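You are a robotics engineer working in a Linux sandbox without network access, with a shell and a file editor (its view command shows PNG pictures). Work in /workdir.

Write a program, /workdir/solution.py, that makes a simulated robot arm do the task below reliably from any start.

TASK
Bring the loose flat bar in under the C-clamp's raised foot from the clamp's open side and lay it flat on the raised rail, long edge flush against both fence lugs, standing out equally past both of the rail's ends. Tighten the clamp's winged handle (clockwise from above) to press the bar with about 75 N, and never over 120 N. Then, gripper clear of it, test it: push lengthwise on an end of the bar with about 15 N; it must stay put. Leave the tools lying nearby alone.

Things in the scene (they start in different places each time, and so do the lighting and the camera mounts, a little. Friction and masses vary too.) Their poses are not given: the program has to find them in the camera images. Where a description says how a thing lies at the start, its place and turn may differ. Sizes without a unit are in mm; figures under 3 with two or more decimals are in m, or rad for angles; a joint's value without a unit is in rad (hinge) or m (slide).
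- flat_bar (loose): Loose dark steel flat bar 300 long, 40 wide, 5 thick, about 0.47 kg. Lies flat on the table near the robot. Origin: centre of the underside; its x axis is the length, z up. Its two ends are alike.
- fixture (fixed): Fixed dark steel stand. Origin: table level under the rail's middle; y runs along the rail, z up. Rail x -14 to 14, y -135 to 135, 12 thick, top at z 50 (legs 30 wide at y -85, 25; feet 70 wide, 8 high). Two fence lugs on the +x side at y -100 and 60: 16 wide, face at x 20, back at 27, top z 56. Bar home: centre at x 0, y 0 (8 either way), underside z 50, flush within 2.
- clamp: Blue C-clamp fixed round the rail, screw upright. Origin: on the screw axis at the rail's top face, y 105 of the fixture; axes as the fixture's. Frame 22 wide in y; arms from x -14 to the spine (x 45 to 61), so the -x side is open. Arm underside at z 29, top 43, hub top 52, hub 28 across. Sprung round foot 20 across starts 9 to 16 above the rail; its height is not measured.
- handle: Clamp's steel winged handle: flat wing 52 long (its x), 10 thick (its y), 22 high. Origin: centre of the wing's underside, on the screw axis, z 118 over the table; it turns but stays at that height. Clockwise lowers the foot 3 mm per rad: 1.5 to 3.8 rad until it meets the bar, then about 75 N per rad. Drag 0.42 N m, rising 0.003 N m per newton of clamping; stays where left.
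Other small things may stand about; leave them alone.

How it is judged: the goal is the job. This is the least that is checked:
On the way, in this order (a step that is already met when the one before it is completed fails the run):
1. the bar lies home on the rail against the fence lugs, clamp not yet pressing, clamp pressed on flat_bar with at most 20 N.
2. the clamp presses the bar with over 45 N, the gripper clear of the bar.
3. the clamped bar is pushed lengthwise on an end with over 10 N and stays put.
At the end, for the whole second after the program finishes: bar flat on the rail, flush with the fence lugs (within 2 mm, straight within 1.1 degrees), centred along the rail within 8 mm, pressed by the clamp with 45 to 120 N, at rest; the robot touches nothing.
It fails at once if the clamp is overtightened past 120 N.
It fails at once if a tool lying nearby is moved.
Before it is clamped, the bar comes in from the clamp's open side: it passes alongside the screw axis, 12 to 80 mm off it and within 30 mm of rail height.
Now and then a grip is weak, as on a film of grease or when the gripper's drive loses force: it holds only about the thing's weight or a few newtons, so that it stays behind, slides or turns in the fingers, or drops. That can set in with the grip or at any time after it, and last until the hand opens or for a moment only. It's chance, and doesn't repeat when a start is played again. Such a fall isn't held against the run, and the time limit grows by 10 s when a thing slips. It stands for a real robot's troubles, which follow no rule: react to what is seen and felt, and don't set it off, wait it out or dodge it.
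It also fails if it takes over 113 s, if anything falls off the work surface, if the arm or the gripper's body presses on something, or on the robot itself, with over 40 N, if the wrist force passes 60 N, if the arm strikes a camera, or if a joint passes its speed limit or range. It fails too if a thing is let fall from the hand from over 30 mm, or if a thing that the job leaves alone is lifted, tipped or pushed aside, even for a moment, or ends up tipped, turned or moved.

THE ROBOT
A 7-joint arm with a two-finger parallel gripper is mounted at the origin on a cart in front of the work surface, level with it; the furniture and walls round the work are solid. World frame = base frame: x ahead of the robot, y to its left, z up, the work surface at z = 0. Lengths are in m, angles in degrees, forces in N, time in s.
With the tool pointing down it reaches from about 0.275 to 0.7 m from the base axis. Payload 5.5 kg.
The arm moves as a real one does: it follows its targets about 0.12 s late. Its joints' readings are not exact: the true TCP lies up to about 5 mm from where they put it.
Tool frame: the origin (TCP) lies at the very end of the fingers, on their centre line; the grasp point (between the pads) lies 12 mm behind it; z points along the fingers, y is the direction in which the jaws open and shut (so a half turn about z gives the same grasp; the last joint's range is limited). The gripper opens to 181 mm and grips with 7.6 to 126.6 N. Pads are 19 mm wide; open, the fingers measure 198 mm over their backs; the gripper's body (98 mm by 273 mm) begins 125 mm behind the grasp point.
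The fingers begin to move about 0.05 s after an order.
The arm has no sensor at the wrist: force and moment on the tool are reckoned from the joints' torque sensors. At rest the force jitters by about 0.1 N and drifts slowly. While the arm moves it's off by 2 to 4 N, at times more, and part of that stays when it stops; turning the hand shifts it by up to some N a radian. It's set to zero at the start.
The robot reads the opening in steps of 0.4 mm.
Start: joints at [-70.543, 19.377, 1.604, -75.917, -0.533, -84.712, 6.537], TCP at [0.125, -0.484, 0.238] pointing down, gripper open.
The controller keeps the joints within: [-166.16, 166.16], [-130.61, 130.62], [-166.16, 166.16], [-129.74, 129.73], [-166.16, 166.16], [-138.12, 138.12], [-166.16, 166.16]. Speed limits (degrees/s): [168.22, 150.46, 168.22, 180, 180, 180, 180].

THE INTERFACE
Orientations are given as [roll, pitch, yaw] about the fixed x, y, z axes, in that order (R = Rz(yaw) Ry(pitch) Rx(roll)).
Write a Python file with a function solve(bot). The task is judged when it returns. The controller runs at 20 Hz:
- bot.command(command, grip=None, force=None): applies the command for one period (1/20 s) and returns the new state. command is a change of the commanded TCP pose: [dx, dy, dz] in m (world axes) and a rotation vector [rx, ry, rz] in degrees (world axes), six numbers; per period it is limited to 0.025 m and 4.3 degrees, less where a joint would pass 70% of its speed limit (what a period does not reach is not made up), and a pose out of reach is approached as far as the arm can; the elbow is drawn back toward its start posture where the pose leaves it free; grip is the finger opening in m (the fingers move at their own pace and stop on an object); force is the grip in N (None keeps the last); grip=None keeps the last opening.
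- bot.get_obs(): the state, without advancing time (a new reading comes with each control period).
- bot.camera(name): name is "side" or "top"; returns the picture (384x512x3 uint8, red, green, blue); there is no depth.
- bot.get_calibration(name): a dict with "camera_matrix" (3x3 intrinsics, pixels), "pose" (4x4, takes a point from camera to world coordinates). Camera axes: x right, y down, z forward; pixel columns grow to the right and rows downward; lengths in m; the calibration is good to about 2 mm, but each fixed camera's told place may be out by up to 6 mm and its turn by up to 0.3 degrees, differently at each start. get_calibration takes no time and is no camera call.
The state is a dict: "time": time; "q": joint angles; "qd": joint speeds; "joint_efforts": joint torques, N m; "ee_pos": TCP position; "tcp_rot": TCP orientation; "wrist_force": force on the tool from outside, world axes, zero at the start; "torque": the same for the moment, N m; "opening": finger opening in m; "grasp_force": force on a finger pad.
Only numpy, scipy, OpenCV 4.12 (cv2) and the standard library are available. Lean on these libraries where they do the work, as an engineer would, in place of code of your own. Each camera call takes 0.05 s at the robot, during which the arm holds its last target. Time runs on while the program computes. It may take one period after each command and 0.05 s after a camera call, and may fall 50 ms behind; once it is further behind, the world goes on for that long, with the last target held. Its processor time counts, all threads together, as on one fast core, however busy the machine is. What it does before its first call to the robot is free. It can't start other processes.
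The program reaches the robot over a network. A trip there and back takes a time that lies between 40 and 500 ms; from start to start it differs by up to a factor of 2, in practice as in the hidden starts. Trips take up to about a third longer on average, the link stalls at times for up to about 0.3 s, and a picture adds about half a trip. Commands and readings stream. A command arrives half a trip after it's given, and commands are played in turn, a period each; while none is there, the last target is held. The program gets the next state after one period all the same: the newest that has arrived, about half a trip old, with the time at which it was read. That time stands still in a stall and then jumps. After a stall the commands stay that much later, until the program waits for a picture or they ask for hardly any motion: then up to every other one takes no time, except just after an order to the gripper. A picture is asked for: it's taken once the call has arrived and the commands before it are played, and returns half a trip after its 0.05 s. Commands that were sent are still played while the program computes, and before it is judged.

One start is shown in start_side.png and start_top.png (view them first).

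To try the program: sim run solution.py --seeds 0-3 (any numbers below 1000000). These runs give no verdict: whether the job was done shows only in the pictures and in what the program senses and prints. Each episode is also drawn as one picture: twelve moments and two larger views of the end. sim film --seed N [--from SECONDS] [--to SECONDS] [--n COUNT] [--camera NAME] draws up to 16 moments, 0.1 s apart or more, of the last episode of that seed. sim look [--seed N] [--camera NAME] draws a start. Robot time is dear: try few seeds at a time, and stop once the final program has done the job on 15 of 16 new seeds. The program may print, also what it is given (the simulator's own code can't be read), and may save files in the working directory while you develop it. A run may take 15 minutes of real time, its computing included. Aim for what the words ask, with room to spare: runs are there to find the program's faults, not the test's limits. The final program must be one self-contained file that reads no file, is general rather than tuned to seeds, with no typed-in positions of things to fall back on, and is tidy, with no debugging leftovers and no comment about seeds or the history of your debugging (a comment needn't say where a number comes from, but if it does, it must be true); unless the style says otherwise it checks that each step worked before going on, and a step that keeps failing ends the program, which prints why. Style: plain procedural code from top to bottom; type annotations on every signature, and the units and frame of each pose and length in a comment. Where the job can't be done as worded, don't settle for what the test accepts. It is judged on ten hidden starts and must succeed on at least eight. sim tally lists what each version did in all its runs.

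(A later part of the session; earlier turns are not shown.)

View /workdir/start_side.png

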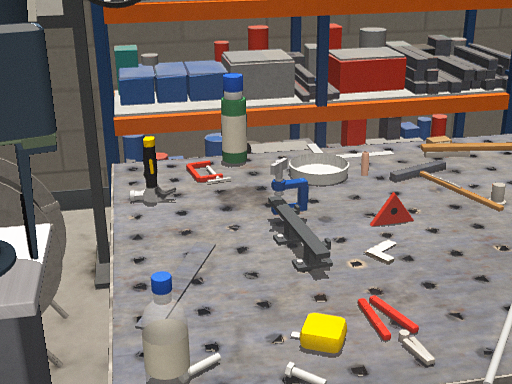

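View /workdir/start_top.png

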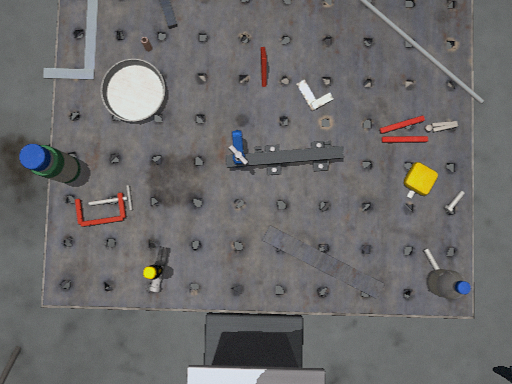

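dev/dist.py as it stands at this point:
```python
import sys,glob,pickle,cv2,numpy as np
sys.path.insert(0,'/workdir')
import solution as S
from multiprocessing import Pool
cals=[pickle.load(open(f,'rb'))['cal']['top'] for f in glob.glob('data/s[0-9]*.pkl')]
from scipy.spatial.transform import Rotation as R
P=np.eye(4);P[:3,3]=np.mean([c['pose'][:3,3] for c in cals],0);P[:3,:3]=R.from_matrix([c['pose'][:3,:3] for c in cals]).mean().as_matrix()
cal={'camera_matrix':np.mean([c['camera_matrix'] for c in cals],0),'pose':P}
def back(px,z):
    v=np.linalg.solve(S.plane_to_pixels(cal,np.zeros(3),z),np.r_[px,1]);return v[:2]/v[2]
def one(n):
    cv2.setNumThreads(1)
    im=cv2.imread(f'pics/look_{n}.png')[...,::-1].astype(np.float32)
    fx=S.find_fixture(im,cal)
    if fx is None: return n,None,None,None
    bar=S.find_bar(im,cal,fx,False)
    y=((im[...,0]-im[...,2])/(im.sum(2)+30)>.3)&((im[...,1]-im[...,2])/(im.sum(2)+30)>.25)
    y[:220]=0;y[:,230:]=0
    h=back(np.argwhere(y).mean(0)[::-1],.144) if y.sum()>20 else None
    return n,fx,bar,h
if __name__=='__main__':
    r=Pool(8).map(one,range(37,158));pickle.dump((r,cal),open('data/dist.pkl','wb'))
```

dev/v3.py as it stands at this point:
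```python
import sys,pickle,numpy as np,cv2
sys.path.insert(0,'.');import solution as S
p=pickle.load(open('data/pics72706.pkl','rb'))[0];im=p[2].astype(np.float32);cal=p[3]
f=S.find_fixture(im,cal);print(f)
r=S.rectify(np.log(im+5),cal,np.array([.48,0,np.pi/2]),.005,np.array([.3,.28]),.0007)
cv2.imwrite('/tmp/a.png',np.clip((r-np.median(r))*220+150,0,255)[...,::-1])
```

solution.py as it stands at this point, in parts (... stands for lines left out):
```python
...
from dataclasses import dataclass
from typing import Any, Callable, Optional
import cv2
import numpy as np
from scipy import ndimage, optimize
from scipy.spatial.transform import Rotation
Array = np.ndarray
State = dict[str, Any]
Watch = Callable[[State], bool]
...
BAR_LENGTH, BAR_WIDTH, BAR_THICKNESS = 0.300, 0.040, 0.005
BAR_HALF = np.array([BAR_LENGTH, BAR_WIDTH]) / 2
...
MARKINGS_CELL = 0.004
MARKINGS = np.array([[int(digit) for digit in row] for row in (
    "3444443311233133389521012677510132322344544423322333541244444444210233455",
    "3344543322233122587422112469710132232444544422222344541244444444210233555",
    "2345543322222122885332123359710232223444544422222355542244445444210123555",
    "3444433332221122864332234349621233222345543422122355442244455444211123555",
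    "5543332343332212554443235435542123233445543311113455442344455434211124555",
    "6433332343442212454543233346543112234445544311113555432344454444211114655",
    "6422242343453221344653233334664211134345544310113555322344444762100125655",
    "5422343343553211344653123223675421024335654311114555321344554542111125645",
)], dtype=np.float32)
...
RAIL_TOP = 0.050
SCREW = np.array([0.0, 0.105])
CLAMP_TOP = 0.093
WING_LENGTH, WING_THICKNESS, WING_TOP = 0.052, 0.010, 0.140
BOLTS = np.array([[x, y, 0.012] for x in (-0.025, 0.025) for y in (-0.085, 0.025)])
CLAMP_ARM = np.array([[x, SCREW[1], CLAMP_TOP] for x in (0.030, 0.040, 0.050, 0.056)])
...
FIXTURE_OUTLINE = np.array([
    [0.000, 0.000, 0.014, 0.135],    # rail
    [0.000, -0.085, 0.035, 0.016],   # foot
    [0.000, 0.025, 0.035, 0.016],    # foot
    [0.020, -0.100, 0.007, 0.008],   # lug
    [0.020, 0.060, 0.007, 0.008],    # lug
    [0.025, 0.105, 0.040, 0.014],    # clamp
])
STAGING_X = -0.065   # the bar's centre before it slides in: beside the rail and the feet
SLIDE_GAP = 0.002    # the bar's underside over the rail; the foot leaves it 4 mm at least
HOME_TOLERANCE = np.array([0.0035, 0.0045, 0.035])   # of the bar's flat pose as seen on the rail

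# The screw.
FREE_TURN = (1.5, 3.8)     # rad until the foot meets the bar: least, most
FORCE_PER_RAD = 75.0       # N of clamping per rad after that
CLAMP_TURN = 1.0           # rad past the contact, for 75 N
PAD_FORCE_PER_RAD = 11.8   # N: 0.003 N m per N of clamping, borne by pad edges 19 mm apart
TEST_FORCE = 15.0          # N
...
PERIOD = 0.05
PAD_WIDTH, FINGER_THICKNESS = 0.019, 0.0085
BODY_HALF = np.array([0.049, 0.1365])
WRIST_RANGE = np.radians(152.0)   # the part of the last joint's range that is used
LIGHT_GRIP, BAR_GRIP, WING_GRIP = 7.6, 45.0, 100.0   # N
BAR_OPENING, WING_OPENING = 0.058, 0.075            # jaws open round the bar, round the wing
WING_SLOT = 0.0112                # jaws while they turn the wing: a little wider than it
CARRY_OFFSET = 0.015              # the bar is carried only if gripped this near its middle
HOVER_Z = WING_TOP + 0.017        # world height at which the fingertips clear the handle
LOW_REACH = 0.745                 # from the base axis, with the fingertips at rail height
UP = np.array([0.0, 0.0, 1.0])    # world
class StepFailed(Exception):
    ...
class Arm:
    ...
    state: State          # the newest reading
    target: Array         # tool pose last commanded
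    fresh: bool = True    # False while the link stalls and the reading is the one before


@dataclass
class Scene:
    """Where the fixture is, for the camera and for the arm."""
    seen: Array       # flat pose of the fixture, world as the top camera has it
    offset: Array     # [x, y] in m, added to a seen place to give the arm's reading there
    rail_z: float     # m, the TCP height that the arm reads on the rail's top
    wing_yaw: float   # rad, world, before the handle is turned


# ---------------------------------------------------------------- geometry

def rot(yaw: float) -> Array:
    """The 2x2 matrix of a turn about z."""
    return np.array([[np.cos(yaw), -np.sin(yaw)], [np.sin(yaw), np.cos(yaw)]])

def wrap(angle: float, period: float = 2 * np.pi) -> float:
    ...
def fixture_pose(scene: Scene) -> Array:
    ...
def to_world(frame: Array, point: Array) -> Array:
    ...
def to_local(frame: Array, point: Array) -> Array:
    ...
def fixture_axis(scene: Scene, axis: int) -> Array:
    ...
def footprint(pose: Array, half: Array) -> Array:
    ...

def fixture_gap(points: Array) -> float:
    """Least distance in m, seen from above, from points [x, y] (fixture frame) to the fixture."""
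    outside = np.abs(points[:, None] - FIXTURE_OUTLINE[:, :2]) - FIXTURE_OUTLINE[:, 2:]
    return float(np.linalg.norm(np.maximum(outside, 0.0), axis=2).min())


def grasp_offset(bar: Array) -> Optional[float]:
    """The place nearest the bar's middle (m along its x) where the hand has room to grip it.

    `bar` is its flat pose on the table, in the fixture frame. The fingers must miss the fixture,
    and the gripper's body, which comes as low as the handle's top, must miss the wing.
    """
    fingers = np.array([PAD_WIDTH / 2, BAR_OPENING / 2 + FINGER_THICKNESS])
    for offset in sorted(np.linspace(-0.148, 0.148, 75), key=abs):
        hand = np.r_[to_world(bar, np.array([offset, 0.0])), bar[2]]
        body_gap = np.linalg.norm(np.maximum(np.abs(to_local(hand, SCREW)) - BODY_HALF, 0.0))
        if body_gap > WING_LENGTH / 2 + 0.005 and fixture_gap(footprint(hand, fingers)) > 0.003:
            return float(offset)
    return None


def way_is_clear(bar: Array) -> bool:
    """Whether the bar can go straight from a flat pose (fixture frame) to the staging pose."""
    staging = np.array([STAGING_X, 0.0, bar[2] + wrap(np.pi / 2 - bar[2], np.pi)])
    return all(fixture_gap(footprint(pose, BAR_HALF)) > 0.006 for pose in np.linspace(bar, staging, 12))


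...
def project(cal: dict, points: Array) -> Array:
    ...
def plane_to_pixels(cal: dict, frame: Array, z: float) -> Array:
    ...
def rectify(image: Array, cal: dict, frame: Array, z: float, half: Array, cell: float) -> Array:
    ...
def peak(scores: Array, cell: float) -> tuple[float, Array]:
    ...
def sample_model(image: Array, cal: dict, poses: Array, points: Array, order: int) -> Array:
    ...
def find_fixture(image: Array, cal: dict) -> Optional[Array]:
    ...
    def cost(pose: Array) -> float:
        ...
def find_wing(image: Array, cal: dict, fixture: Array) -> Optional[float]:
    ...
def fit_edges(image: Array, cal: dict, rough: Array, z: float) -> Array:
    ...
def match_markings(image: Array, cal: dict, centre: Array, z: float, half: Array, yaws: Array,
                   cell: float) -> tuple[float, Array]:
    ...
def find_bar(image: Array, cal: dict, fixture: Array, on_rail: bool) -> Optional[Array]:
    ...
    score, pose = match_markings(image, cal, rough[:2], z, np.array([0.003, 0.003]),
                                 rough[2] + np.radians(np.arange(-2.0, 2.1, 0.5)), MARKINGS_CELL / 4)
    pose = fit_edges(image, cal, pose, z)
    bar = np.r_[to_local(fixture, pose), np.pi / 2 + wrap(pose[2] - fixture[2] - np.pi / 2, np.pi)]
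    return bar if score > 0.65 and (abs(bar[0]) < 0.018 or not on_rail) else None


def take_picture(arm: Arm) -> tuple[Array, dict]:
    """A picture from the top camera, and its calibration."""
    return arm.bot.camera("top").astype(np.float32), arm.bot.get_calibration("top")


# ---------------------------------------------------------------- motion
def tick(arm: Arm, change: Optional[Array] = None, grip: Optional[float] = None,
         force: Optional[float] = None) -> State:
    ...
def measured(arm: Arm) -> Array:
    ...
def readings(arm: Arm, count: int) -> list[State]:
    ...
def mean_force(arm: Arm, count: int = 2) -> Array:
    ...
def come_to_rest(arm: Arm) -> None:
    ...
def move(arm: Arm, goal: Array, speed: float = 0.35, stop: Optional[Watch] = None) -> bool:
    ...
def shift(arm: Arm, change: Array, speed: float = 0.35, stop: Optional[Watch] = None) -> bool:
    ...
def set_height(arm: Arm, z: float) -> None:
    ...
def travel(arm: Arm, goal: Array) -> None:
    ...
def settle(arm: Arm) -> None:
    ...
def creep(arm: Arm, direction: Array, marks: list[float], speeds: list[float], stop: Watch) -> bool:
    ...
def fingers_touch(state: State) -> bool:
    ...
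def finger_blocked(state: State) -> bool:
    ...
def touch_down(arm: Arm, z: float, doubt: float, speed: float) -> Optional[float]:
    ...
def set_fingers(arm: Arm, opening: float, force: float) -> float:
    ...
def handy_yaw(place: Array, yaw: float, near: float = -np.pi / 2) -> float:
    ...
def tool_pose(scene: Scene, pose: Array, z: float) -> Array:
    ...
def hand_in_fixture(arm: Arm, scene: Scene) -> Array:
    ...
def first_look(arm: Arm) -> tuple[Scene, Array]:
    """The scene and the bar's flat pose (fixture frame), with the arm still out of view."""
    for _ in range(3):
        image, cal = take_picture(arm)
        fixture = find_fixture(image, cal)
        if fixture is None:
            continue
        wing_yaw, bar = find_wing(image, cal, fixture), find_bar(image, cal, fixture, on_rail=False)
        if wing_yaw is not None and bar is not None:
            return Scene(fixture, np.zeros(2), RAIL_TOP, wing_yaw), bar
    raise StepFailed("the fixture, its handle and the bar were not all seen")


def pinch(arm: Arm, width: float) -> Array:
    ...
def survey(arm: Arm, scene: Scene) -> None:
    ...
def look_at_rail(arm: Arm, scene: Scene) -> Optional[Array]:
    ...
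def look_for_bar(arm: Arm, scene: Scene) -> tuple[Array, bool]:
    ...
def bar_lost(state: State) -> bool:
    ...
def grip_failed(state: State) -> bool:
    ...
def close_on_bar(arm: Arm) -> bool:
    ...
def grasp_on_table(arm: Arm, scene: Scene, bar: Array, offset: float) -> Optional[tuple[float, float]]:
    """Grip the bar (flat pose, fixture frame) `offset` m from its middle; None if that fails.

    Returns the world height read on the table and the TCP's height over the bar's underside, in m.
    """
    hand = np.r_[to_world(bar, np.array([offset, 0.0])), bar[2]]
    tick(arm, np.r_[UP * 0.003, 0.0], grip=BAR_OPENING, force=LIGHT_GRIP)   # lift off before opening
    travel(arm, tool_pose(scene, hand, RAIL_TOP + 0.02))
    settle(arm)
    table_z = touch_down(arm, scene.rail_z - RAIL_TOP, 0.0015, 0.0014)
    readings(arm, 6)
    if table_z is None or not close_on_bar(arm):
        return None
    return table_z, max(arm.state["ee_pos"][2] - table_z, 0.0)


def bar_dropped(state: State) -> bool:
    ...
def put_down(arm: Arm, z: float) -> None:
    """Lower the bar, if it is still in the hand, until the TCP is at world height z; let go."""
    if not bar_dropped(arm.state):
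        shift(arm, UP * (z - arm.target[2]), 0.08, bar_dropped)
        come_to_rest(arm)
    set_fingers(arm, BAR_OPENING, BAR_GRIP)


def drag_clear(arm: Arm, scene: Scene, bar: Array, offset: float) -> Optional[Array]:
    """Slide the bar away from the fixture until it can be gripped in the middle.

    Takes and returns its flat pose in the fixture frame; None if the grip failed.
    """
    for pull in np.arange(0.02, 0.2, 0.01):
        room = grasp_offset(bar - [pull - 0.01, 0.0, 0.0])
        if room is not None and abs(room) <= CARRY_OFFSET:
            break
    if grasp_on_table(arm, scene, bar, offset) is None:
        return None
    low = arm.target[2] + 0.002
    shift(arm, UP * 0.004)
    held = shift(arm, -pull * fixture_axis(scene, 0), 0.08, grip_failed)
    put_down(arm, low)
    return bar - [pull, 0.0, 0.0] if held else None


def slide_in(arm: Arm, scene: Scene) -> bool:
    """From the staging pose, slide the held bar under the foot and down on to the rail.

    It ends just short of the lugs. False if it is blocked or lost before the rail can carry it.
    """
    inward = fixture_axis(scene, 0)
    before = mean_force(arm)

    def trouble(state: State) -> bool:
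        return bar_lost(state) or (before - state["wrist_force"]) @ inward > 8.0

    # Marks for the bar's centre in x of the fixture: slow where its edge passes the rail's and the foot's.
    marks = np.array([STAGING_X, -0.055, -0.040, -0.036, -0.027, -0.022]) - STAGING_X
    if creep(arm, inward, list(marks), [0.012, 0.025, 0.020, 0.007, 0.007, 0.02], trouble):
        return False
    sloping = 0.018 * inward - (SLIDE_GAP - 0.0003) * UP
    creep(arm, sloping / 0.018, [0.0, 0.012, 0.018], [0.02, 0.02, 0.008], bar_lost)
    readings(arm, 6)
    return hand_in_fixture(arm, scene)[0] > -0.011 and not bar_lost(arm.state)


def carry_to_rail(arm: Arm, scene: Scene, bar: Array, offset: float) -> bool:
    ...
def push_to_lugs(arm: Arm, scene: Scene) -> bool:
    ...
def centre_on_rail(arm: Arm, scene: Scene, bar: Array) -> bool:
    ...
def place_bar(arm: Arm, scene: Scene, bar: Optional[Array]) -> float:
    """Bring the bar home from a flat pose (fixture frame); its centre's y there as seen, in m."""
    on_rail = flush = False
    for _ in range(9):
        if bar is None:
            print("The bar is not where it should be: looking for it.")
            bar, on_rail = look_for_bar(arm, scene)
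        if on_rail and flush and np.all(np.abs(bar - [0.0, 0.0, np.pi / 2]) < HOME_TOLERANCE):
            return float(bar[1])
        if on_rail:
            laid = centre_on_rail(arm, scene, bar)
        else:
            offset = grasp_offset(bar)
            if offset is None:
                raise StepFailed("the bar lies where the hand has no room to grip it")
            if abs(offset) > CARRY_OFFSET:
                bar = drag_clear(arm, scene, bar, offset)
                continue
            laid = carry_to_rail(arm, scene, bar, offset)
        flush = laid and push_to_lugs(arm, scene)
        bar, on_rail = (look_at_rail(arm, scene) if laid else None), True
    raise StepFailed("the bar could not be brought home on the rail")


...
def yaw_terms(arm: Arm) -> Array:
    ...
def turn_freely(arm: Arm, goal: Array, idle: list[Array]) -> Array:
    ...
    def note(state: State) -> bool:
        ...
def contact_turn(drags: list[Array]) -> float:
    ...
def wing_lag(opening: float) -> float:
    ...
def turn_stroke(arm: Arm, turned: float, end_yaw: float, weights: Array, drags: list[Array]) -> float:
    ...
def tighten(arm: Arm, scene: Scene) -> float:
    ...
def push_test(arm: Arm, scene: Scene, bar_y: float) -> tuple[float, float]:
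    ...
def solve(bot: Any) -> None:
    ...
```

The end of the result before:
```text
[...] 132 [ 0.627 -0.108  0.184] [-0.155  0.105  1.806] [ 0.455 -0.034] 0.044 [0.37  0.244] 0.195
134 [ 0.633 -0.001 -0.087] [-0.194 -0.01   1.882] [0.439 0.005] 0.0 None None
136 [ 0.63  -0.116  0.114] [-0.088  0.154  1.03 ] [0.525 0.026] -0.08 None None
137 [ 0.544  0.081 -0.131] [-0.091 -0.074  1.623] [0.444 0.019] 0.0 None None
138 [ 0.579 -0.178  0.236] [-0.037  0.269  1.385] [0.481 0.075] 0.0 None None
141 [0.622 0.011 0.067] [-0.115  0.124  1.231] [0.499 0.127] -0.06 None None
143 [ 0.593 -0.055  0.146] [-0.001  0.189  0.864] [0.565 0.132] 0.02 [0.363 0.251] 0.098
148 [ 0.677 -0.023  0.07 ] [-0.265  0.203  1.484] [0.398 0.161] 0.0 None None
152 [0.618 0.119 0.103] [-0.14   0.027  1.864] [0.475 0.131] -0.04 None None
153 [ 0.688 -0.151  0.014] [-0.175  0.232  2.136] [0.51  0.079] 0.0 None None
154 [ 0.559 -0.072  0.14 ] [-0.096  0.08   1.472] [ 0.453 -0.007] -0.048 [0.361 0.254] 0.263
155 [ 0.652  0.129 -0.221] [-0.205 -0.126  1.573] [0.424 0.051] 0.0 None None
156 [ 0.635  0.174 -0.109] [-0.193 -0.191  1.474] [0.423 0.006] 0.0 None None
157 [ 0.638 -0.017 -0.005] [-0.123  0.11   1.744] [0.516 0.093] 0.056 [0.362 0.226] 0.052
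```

```bash
cd /workdir && cat > dev/occ.py <<'E'
import pickle,numpy as np,sys,cv2
sys.path.insert(0,'/workdir')
import solution as S
r,cal=pickle.load(open('/workdir/data/dist.pkl','rb'))
acc=np.zeros((384,512));T=[]
def tools(n,f):
    im=cv2.imread(f'pics/look_{n}.png')[...,::-1].astype(np.float32)
    med=np.median(im[100:300,120:420].reshape(-1,3),0);q=im/med
    sat=(q.max(2)-q.min(2))/(q.max(2)+.2)
    m=((sat>.35)|(q.min(2)>1.55)).astype(np.uint8)
    pts=S.to_world(f,S.footprint(np.array([0.01,0,0]),np.array([.06,.15])))
    for z in(0,.07,.14):
        p=S.project(cal,np.c_[pts,np.full(len(pts),z)]);cv2.fillConvexPoly(m,cv2.convexHull(p.astype(np.int32)),0)
    return cv2.morphologyEx(m,cv2.MORPH_OPEN,np.ones((2,2)))
if __name__=='__main__':
  for n,f,b,h in r:
    if f is not None: acc+=tools(n,f)
  v=cv2.applyColorMap(np.clip(np.sqrt(acc)*30,0,255).astype(np.uint8),cv2.COLORMAP_HOT);v=cv2.resize(v,None,fx=2,fy=2)
  for x in np.arange(.3,.91,.1):
    for y in np.arange(-.5,.51,.1):
        p=S.project(cal,np.array([x,y,0]))*2;cv2.putText(v,f'.{x:.1f},{y:.1f}',tuple(p.astype(int)),0,.35,(0,255,0))
  for n,f,b,h in r:
    if b is not None:
      for e in(-.15,.15):
        p=S.project(cal,np.r_[S.to_world(f,S.to_world(b,np.array([e,0]))),0])*2;cv2.circle(v,tuple(p.astype(int)),2,(255,200,0),-1)
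  cv2.imwrite('/tmp/occ.png',v)
E
python3 dev/occ.py; python3 - <<'E'
import pickle,numpy as np,cv2
r,cal=pickle.load(open('/workdir/data/dist.pkl','rb'))
k=sorted([x for x in r if x[1] is not None],key=lambda x:x[1][1])
sel=k[:3]+k[-3:];print([(x[0],x[1].round(3)) for x in sel])
T=[cv2.imread(f'/workdir/pics/look_{x[0]}.png') for x in sel]
cv2.imwrite('/tmp/a.png',np.vstack([np.hstack(T[:3]),np.hstack(T[3:])]))
E
```

View /tmp/occ.png

View /tmp/a.png

```text
[(138, array([ 0.579, -0.178,  0.236])), (42, array([ 0.638, -0.173, -0.148])), (120, array([ 0.668, -0.158, -0.267])), (156, array([ 0.635,  0.174, -0.109])), (75, array([0.59 , 0.186, 0.039])), (147, array([0.545, 0.201, 0.107]))]
```

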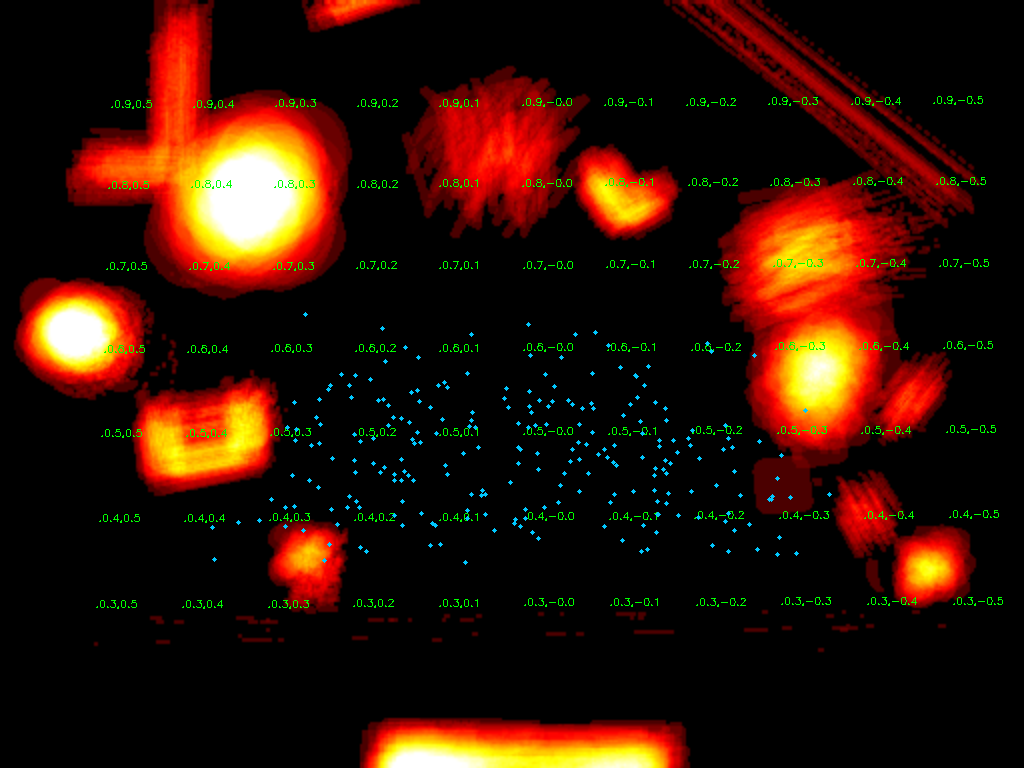

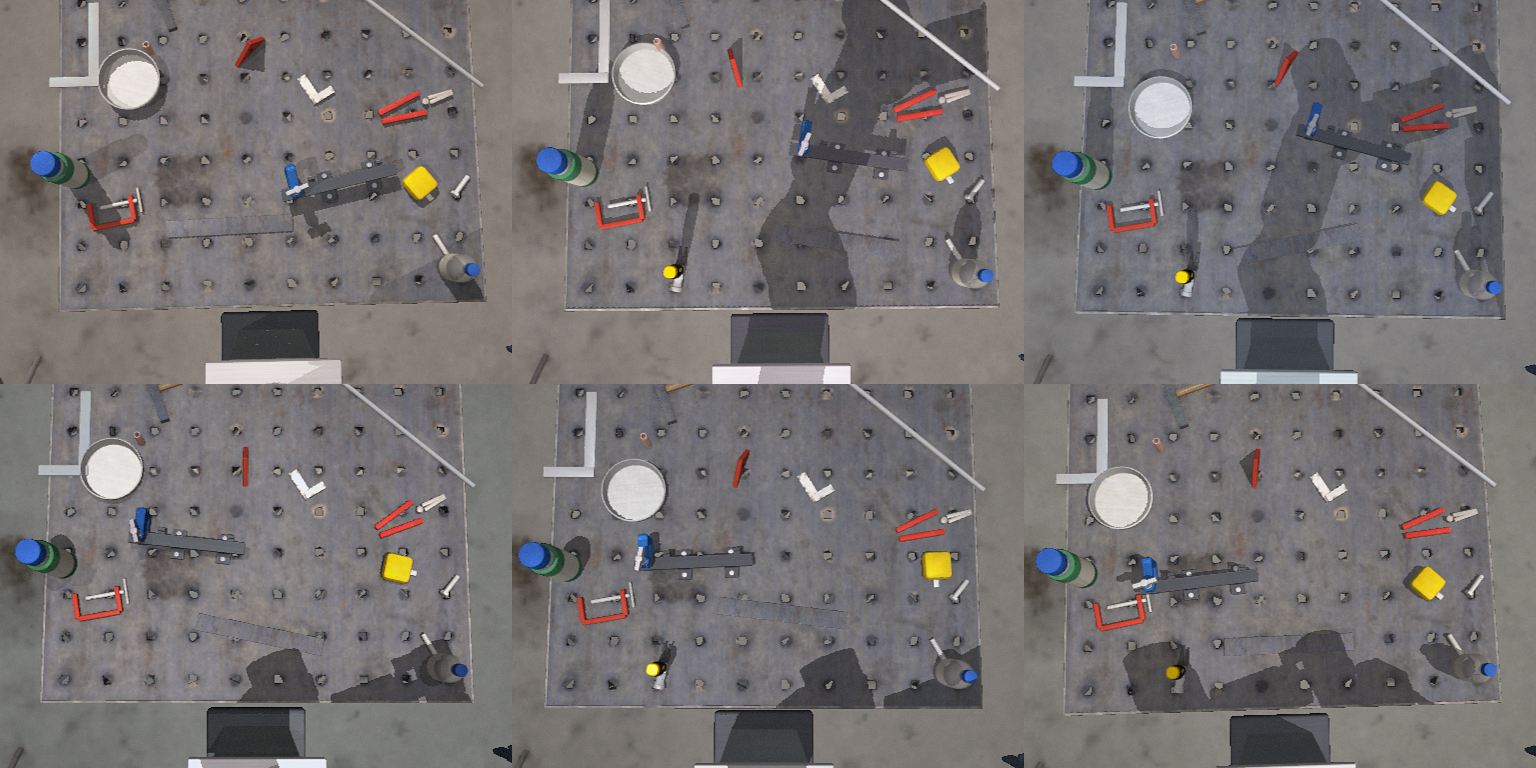

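```bash
cd /workdir && python3 - <<'E'
s=open('solution.py').read()
def rep(a,b):
    global s
    assert s.count(a)==1,a
    s=s.replace(a,b)
rep('''    wing_yaw: float   # rad, world, before the handle is turned
''','''    wing_yaw: float   # rad, world, before the handle is turned
    tools: Array      # points [x, y] in m, fixture frame, on the things to be left alone
''')
rep('''    """Where the fixture is, for the camera and for the arm."""''','''    """Where the fixture is, for the camera and for the arm, and what lies round it."""''')
rep('''HOME_TOLERANCE =''','''TOOL_MARGIN = 0.07   # wanted between a dragged bar, or the gripper's body, and the tools
HOME_TOLERANCE =''')
a=s.index('def grasp_offset(');b=s.index('def way_is_clear(')
s=s[:a]+'''def rectangle_gap(pose: Array, half: Array, points: Array) -> float:
    """Least distance in m from points [x, y] to a rectangle (flat pose in their frame, half sizes)."""
    outside = np.maximum(np.abs(to_local(pose, points)) - half, 0.0)
    return float(np.linalg.norm(outside, axis=-1).min(initial=np.inf))


def hand_pose(bar: Array, offset: float) -> Array:
    """Flat pose of a hand that grips the bar `offset` m from its middle, in the frame of `bar`."""
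    return np.r_[to_world(bar, np.array([offset, 0.0])), bar[2]]


def hand_has_room(hand: Array) -> bool:
    """Whether the hand can go down to the table at a flat pose (fixture frame).

    The fingers must miss the fixture, and the gripper's body, which comes as low as the handle's
    top, must miss the wing.
    """
    fingers = np.array([PAD_WIDTH / 2, BAR_OPENING / 2 + FINGER_THICKNESS])
    return (rectangle_gap(hand, BODY_HALF, SCREW) > WING_LENGTH / 2 + 0.005
            and fixture_gap(footprint(hand, fingers)) > 0.003)


def grasp_offset(path: list[Array], limit: float) -> Optional[float]:
    """The place nearest the bar's middle (m along its x, `limit` at most) where it can be held.

    `path` has the flat poses (fixture frame) that the bar is to take on the table.
    """
    offsets = sorted(0.004 * np.arange(-(limit // 0.004), limit // 0.004 + 1), key=abs)
    return next((float(offset) for offset in offsets
                 if all(hand_has_room(hand_pose(bar, offset)) for bar in path[::-1])), None)


def drag_path(bar: Array, step: Array) -> Optional[list[Array]]:
    """Flat poses (fixture frame) from `bar` by this step until its middle is well free to be gripped."""
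    for count in range(1, 20):
        if grasp_offset([bar + count * step], CARRY_OFFSET) is not None:
            return [bar + index * step for index in range(count + 2)]
    return None


def plan_drag(bar: Array, tools: Array) -> Optional[tuple[float, Array]]:
    """A short drag, well away from the tools, that frees the middle of the bar for the hand.

    Takes the bar's flat pose and points [x, y] on the tools, in the fixture frame. Returns where
    to grip (m along the bar's x) and the bar's flat pose after the drag.
    """
    best, plan = np.inf, None
    for heading in np.radians([0.0, 30.0, 60.0, 75.0, 90.0, -45.0]):   # from the fixture's -x toward its -y
        path = drag_path(bar, -0.01 * np.array([np.cos(heading), np.sin(heading), 0.0]))
        if path is None or (heading and any(fixture_gap(footprint(pose, BAR_HALF)) < 0.006 for pose in path)):
            continue
        offset = grasp_offset(path, BAR_HALF[0])
        if offset is None:
            continue
        gaps = [rectangle_gap(pose, BAR_HALF, tools) for pose in path]
        gaps += [rectangle_gap(hand, BODY_HALF, tools) for hand in [path[-1], *(hand_pose(p, offset) for p in path)]]
        cost = 0.01 * len(path) + 0.5 * abs(offset) + 10 * max(TOOL_MARGIN - min(gaps), 0.0)
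        if cost < best:
            best, plan = cost, (offset, path[-1])
    return plan


'''+s[b:]
rep('''def take_picture(''','''def find_tools(image: Array, cal: dict, fixture: Array) -> Array:
    """Points [x, y] (fixture frame) on the bright or strongly coloured things round the fixture.

    `fixture` is the fixture's flat pose (world, as seen). All are taken to be 20 mm high.
    """
    half, cell = np.array([0.35, 0.45]), 0.003
    plan = rectify(image, cal, fixture, 0.02, half, cell)
    shade = plan / np.median(plan, axis=(0, 1))   # 1 on the bare table
    low, high = shade.min(axis=2), shade.max(axis=2)
    unlike = ((high - low > 0.35 * (high + 0.2)) | (low > 1.55)).astype(np.uint8)
    unlike = cv2.morphologyEx(unlike, cv2.MORPH_OPEN, np.ones((3, 3), np.uint8))
    points = np.argwhere(unlike)[:, ::-1] * cell - half
    on_fixture = (np.abs(points - [0.0, 0.02]) < [0.08, 0.145]).all(axis=1)   # with the tall clamp's parallax
    return points[~on_fixture]


def take_picture(''')
rep("Scene(fixture, np.zeros(2), RAIL_TOP, wing_yaw), bar","Scene(fixture, np.zeros(2), RAIL_TOP, wing_yaw, find_tools(image, cal, fixture)), bar")
rep('''    hand = np.r_[to_world(bar, np.array([offset, 0.0])), bar[2]]
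    tick(arm, np.r_[UP * 0.003''','''    tick(arm, np.r_[UP * 0.003''')
rep("tool_pose(scene, hand, RAIL_TOP + 0.02)","tool_pose(scene, hand_pose(bar, offset), RAIL_TOP + 0.02)")
a=s.index('def drag_clear(');b=s.index('def slide_in(')
s=s[:a]+'''def drag_clear(arm: Arm, scene: Scene, bar: Array) -> Optional[Array]:
    """Slide the bar over the table to where it can be gripped in the middle.

    Takes and returns its flat pose in the fixture frame; None if the grip failed.
    """
    plan = plan_drag(bar, scene.tools)
    if plan is None:
        raise StepFailed("the bar lies where the hand has no room to grip it")
    offset, goal = plan
    if grasp_on_table(arm, scene, bar, offset) is None:
        return None
    low = arm.target[2] + 0.002
    shift(arm, UP * 0.004)
    held = shift(arm, np.r_[rot(scene.seen[2]) @ (goal - bar)[:2], 0.0], 0.08, grip_failed)
    put_down(arm, low)
    return goal if held else None


'''+s[b:]
rep('''            offset = grasp_offset(bar)
            if offset is None:
                raise StepFailed("the bar lies where the hand has no room to grip it")
            if abs(offset) > CARRY_OFFSET:
                bar = drag_clear(arm, scene, bar, offset)
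''','''            offset = grasp_offset([bar], CARRY_OFFSET)
            if offset is None:
                bar = drag_clear(arm, scene, bar)
''')
open('solution.py','w').write(s)
E
python3 -m pyflakes solution.py; awk 'length>115' solution.py
cat > dev/dragev.py <<'E'
import pickle,numpy as np,sys,cv2,time
sys.path.insert(0,'/workdir')
import solution as S
np.set_printoptions(precision=3,suppress=True)
r,cal=pickle.load(open('/workdir/data/dist.pkl','rb'))
T=[]
def poly(v,f,pose,half,z,c):
    P=S.to_world(f,S.to_world(pose,np.array([[1,1],[1,-1],[-1,-1],[-1,1]])*half))
    cv2.polylines(v,[S.project(cal,np.c_[P,np.full(4,z)]).astype(np.int32)],True,c,1)
for n,f,b,h in r:
    if f is None or b is None: continue
    v=cv2.imread(f'pics/look_{n}.png');im=v[...,::-1].astype(np.float32)
    tools=S.find_tools(im,cal,f);b0=b;o=S.grasp_offset([b],S.CARRY_OFFSET)
    if o is None:
        t=time.time();p=S.plan_drag(b,tools);t=time.time()-t
        print(n,b,p and (round(p[0],3),p[1]-b),round(t,2),p and (round(S.rectangle_gap(p[1],S.BAR_HALF,tools),3),round(S.rectangle_gap(p[1],S.BODY_HALF,tools),3)))
        for q in S.project(cal,np.c_[S.to_world(f,tools),np.full(len(tools),.02)]).astype(int): cv2.circle(v,tuple(q),0,(255,0,255))
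        poly(v,f,b,S.BAR_HALF,0,(0,255,255));poly(v,f,p[1],S.BAR_HALF,0,(0,255,0));poly(v,f,p[1],S.BODY_HALF,.14,(255,255,0))
        poly(v,f,S.hand_pose(b,p[0]),np.array([.01,.04]),0,(0,0,255))
        cv2.putText(v,str(n),(70,70),0,.7,(255,255,255),2);T.append(v[40:330,40:470]);b=p[1]
    pull=next((q for q in np.arange(0,.2,.01) if S.way_is_clear(b-[q,0,0])),0)
    if h is not None:
        hl=S.to_local(f,h)[None];st=np.array([S.STAGING_X,0,np.pi/2])
        g=min(S.rectangle_gap(p,S.BAR_HALF,hl) for p in [*np.linspace(b,b-[pull,0,0],5),*np.linspace(b-[pull,0,0],st,12)])
        if g<.07: print('   carry',n,'pull',pull,'hammer gap',round(g,3),'start',round(S.rectangle_gap(b0,S.BAR_HALF,hl),3))
while len(T)%4:T.append(T[0]*0)
cv2.imwrite('/tmp/a.png',np.vstack([np.hstack(T[i:i+4]) for i in range(0,len(T),4)]))
E
python3 dev/dragev.py
```

View /tmp/a.png

```text
        gaps += [rectangle_gap(hand, BODY_HALF, tools) for hand in [path[-1], *(hand_pose(p, offset) for p in path)]]
37 [-0.166  0.085  1.493] (-0.032, array([-0.02,  0.  ,  0.  ])) 0.03 (0.141, 0.154)
48 [-0.136  0.07   1.689] (-0.064, array([-0.04,  0.  ,  0.  ])) 0.06 (0.082, 0.178)
50 [-0.079  0.113  1.327] (-0.072, array([-0.035, -0.061,  0.   ])) 0.09 (0.121, 0.146)
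53 [-0.074  0.16   1.146] (0.088, array([-0.1,  0. ,  0. ])) 0.1 (0.108, 0.209)
62 [-0.135  0.035  1.804] (-0.044, array([-0.026, -0.015,  0.   ])) 0.04 (0.14, 0.11)
73 [-0.136  0.062  1.909] (0.076, array([-0.04,  0.  ,  0.  ])) 0.08 (0.172, 0.155)
82 [-0.147  0.067  1.526] (-0.036, array([-0.026, -0.015,  0.   ])) 0.03 (0.156, 0.129)
86 [-0.165  0.088  1.879] (0.032, array([-0.017, -0.01 ,  0.   ])) 0.03 (0.053, 0.089)
87 [-0.167  0.104  1.347] (-0.028, array([-0.02,  0.  ,  0.  ])) 0.02 (0.095, 0.178)
   carry 94 pull 0.0 hammer gap 0.044 start 0.193
96 [-0.088  0.118  1.155] (-0.06, array([-0.03 , -0.052,  0.   ])) 0.07 (0.21, 0.132)
110 [-0.121  0.04   1.665] (-0.028, array([-0.015, -0.026,  0.   ])) 0.03 (0.129, 0.077)
126 [-0.108  0.062  1.558] (-0.036, array([-0.02 , -0.035,  0.   ])) 0.05 (0.127, 0.127)
127 [-0.124  0.096  1.176] (-0.024, array([-0.026, -0.015,  0.   ])) 0.03 (0.212, 0.165)
130 [-0.14   0.085  1.229] (-0.016, array([-0.02,  0.  ,  0.  ])) 0.02 (0.149, 0.119)
132 [-0.155  0.105  1.806] (0.044, array([-0.03,  0.  ,  0.  ])) 0.05 (0.12, 0.194)
   carry 133 pull 0.04 hammer gap 0.061 start 0.181
136 [-0.088  0.154  1.03 ] (-0.08, array([-0.04 , -0.069,  0.   ])) 0.08 (0.213, 0.157)
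141 [-0.115  0.124  1.231] (-0.06, array([-0.03 , -0.052,  0.   ])) 0.06 (0.116, 0.141)
143 [-0.001  0.189  0.864] (0.1, array([-0.16,  0.  ,  0.  ])) 0.03 (0.085, 0.037)
   carry 147 pull 0.0 hammer gap 0.059 start 0.101
152 [-0.14   0.027  1.864] (-0.04, array([-0.03,  0.  ,  0.  ])) 0.03 (0.092, 0.097)
154 [-0.096  0.08   1.472] (-0.048, array([-0.025, -0.043,  0.   ])) 0.06 (0.127, 0.173)
157 [-0.123  0.11   1.744] (-0.108, array([-0.028, -0.106,  0.   ])) 0.09 (0.128, 0.133)
```

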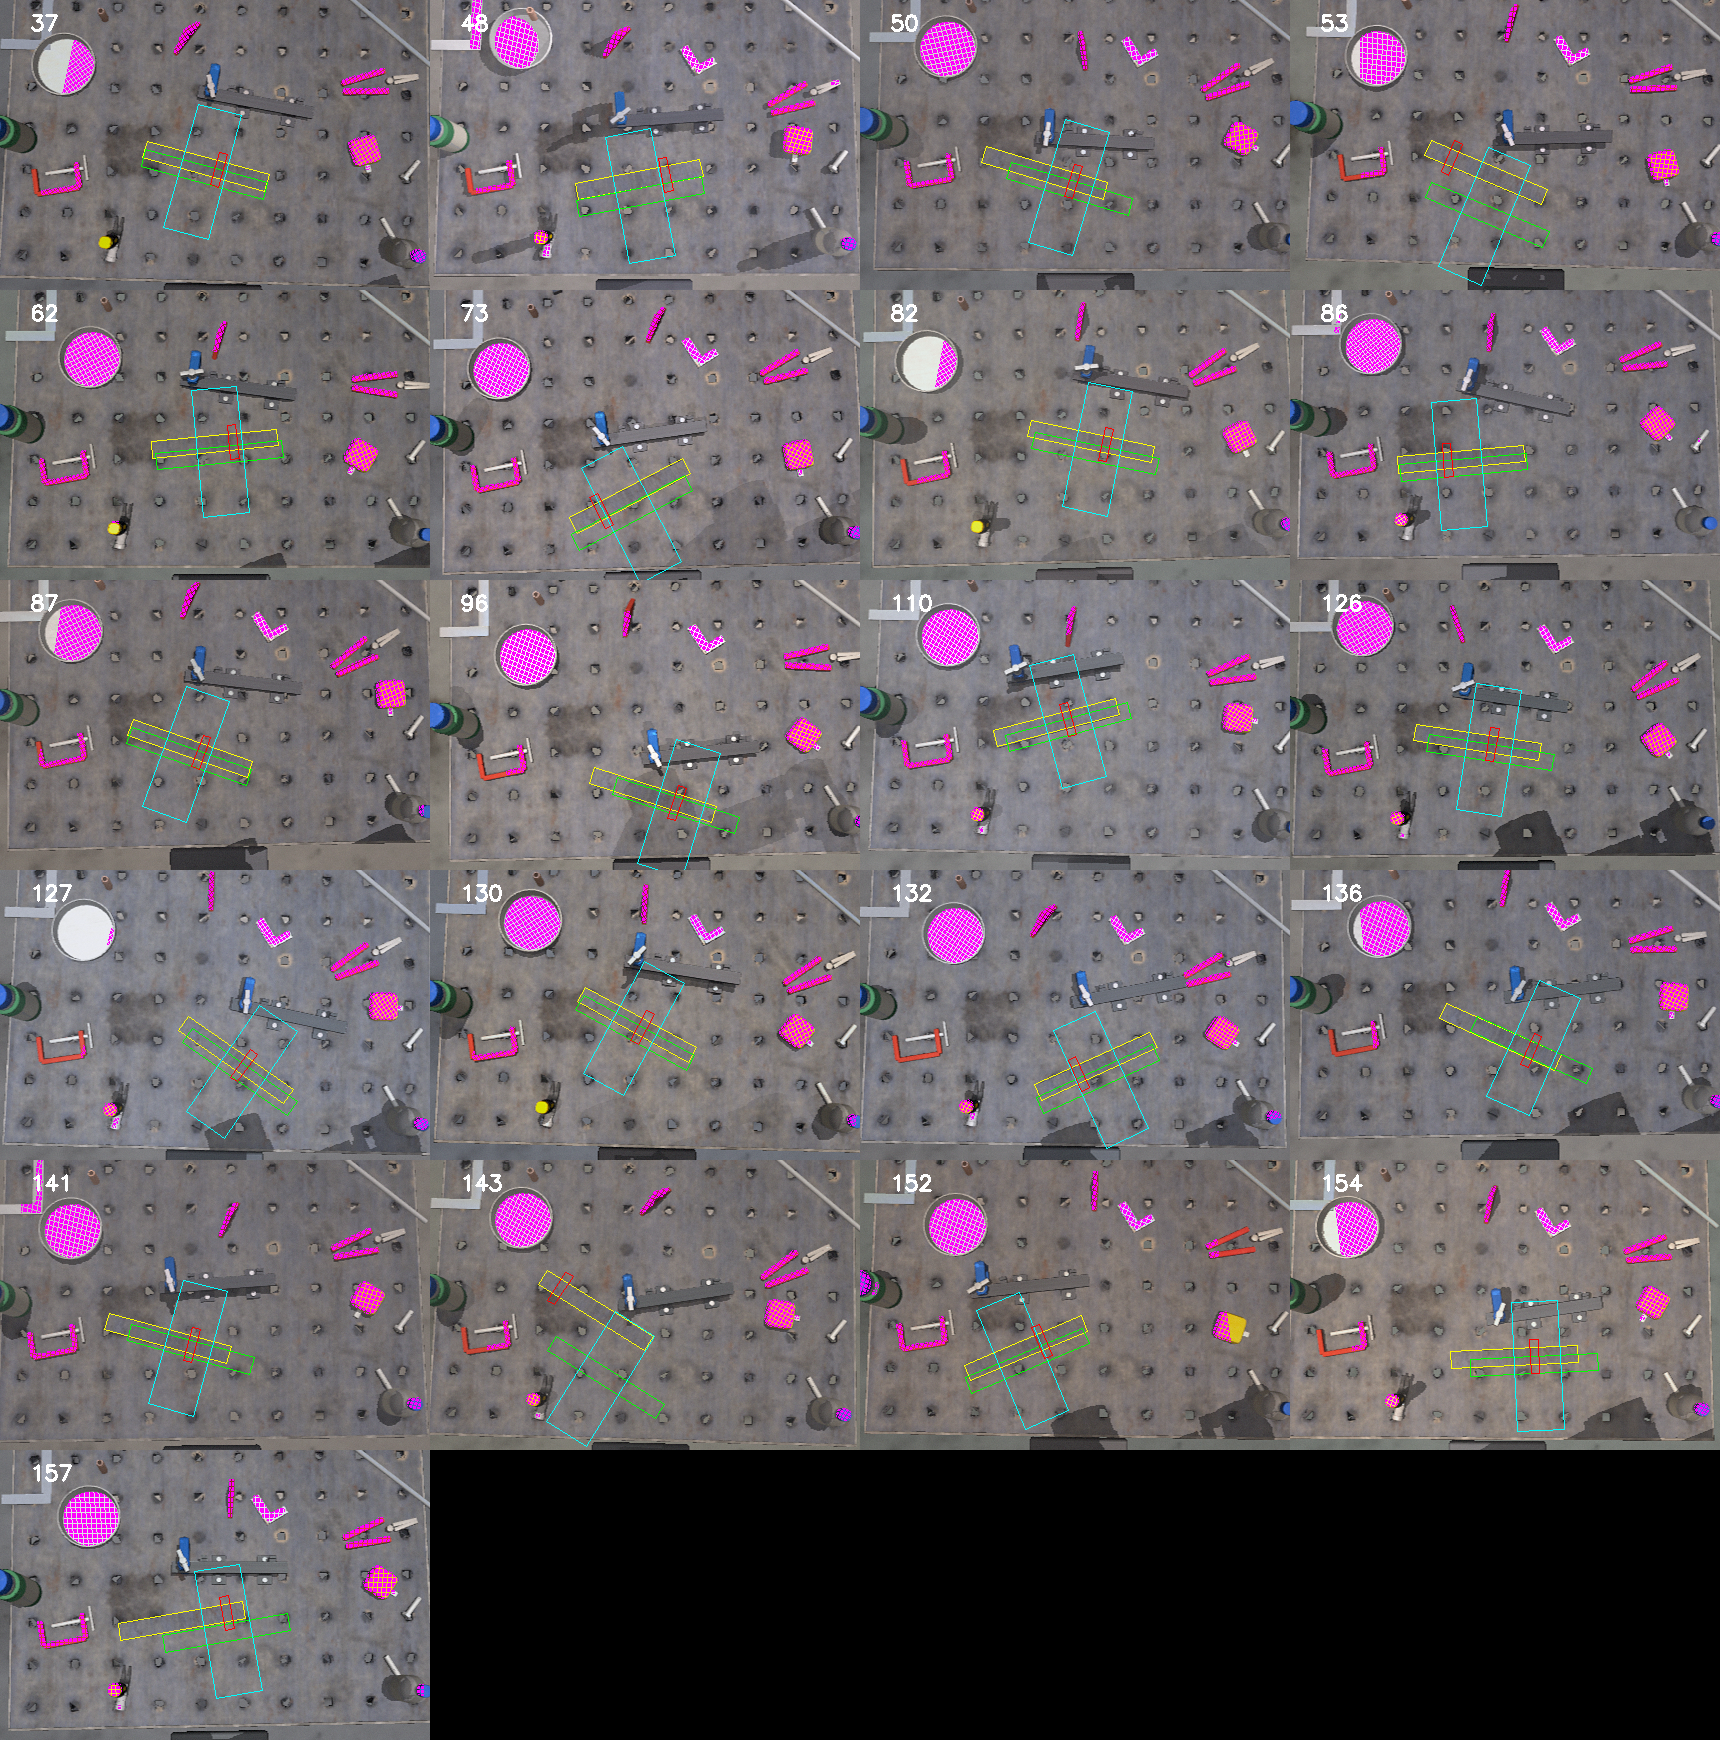

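```bash
cd /workdir && python3 - <<'E'
s=open('solution.py').read()
def rep(a,b):
    global s
    assert s.count(a)==1,a
    s=s.replace(a,b)
rep("half, cell = np.array([0.35, 0.45]), 0.003","half, cell = np.array([0.45, 0.45]), 0.003")
rep("TOOL_MARGIN = 0.07 ","TOOL_MARGIN = 0.08 ")
rep('''        gaps = [rectangle_gap(pose, BAR_HALF, tools) for pose in path]
        gaps += [rectangle_gap(hand, BODY_HALF, tools) for hand in [path[-1], *(hand_pose(p, offset) for p in path)]]
        cost = 0.01 * len(path) + 0.5 * abs(offset) + 10 * max(TOOL_MARGIN - min(gaps), 0.0)
''','''        hands = [hand_pose(pose, offset) for pose in path] + [path[-1]]   # in the drag, and at the next grip
        gap = min([rectangle_gap(pose, BAR_HALF, tools) for pose in path]
                  + [rectangle_gap(hand, BODY_HALF, tools) for hand in hands])
        cost = 0.01 * len(path) + 0.5 * abs(offset) + 20 * max(TOOL_MARGIN - gap, 0.0)
''')
rep('''    for heading in np.radians([0.0, 30.0, 60.0, 75.0, 90.0, -45.0]):   # from the fixture's -x toward its -y
''','''    # Headings turn from the fixture's -x, which never leads into the fixture, toward its -y.
    for heading in np.radians([0.0, 30.0, 60.0, 75.0, 90.0, -45.0]):
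''')
open('solution.py','w').write(s)
E
python3 -m pyflakes solution.py; awk 'length>115' solution.py; python3 dev/dragev.py; sim run solution.py --seeds 410,306,310; sim tally | tail -1
```

```text
37 [-0.166  0.085  1.493] (-0.032, array([-0.02,  0.  ,  0.  ])) 0.03 (0.141, 0.135)
48 [-0.136  0.07   1.689] (-0.064, array([-0.04,  0.  ,  0.  ])) 0.07 (0.082, 0.179)
50 [-0.079  0.113  1.327] (-0.072, array([-0.035, -0.061,  0.   ])) 0.1 (0.121, 0.145)
53 [-0.074  0.16   1.146] (-0.1, array([-0.05 , -0.087,  0.   ])) 0.1 (0.172, 0.147)
62 [-0.135  0.035  1.804] (-0.044, array([-0.026, -0.015,  0.   ])) 0.04 (0.14, 0.109)
73 [-0.136  0.062  1.909] (0.076, array([-0.035, -0.02 ,  0.   ])) 0.09 (0.177, 0.12)
82 [-0.147  0.067  1.526] (-0.036, array([-0.026, -0.015,  0.   ])) 0.03 (0.156, 0.128)
86 [-0.165  0.088  1.879] (0.032, array([-0.017, -0.01 ,  0.   ])) 0.03 (0.054, 0.087)
87 [-0.167  0.104  1.347] (-0.028, array([-0.02,  0.  ,  0.  ])) 0.02 (0.095, 0.178)
   carry 94 pull 0.0 hammer gap 0.044 start 0.193
96 [-0.088  0.118  1.155] (-0.06, array([-0.016, -0.058,  0.   ])) 0.08 (0.195, 0.112)
110 [-0.121  0.04   1.665] (-0.028, array([-0.015, -0.026,  0.   ])) 0.03 (0.129, 0.076)
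126 [-0.108  0.062  1.558] (-0.036, array([-0.02 , -0.035,  0.   ])) 0.05 (0.127, 0.126)
127 [-0.124  0.096  1.176] (-0.024, array([-0.026, -0.015,  0.   ])) 0.03 (0.207, 0.164)
130 [-0.14   0.085  1.229] (-0.016, array([-0.02,  0.  ,  0.  ])) 0.02 (0.149, 0.116)
132 [-0.155  0.105  1.806] (0.044, array([-0.03,  0.  ,  0.  ])) 0.06 (0.12, 0.193)
   carry 133 pull 0.04 hammer gap 0.061 start 0.181
136 [-0.088  0.154  1.03 ] (-0.08, array([-0.04 , -0.069,  0.   ])) 0.09 (0.212, 0.156)
141 [-0.115  0.124  1.231] (-0.06, array([-0.03 , -0.052,  0.   ])) 0.06 (0.116, 0.14)
143 [-0.001  0.189  0.864] (0.1, array([-0.16,  0.  ,  0.  ])) 0.03 (0.085, 0.037)
   carry 147 pull 0.0 hammer gap 0.059 start 0.101
152 [-0.14   0.027  1.864] (-0.04, array([-0.03,  0.  ,  0.  ])) 0.04 (0.092, 0.097)
154 [-0.096  0.08   1.472] (-0.048, array([-0.025, -0.043,  0.   ])) 0.06 (0.126, 0.17)
157 [-0.123  0.11   1.744] (-0.108, array([-0.028, -0.106,  0.   ])) 0.09 (0.129, 0.132)
seed 410: ran (84.98 s, 1.12 s of it while the program computed)
  peaks (forces smoothed over 0.04 s; joint_speed as a share of its limit): {'wrist_N': 30.35, 'joint_speed': 0.42}
  printed:
    The bar is against the lugs, -0.5 mm from the rail's middle.
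    The clamp presses with about 73 N.
    The bar stayed put under 17.5 N (the fingers gave 0.3 mm).
seed 306: ran (86.15 s, 1.1 s of it while the program computed)
  peaks (forces smoothed over 0.04 s; joint_speed as a share of its limit): {'wrist_N': 34.1, 'joint_speed': 0.44}
  printed:
    The bar is against the lugs, +0.5 mm from the rail's middle.
    The clamp presses with about 72 N.
    The bar stayed put under 14.6 N (the fingers gave 0.4 mm).
seed 310: ran (71.53 s, 1.16 s of it while the program computed)
  peaks (forces smoothed over 0.04 s; joint_speed as a share of its limit): {'wrist_N': 22.79, 'joint_speed': 0.42}
  printed:
    The bar is against the lugs, -0.5 mm from the rail's middle.
    The clamp presses with about 72 N.
    The bar stayed put under 14.6 N (the fingers gave 0.4 mm).
seed 306 drawn, picture: /workdir/pics/film_87_306.png
seed 310 drawn, picture: /workdir/pics/film_87_310.png
seed 410 drawn, picture: /workdir/pics/film_87_410.png
3 run
version 21, solution.py as it stands: 3 runs, on seeds 306,310,410; peak wrist force 34 N, highest fall 0 mm, largest shift of a thing to be left alone 38 mm
```

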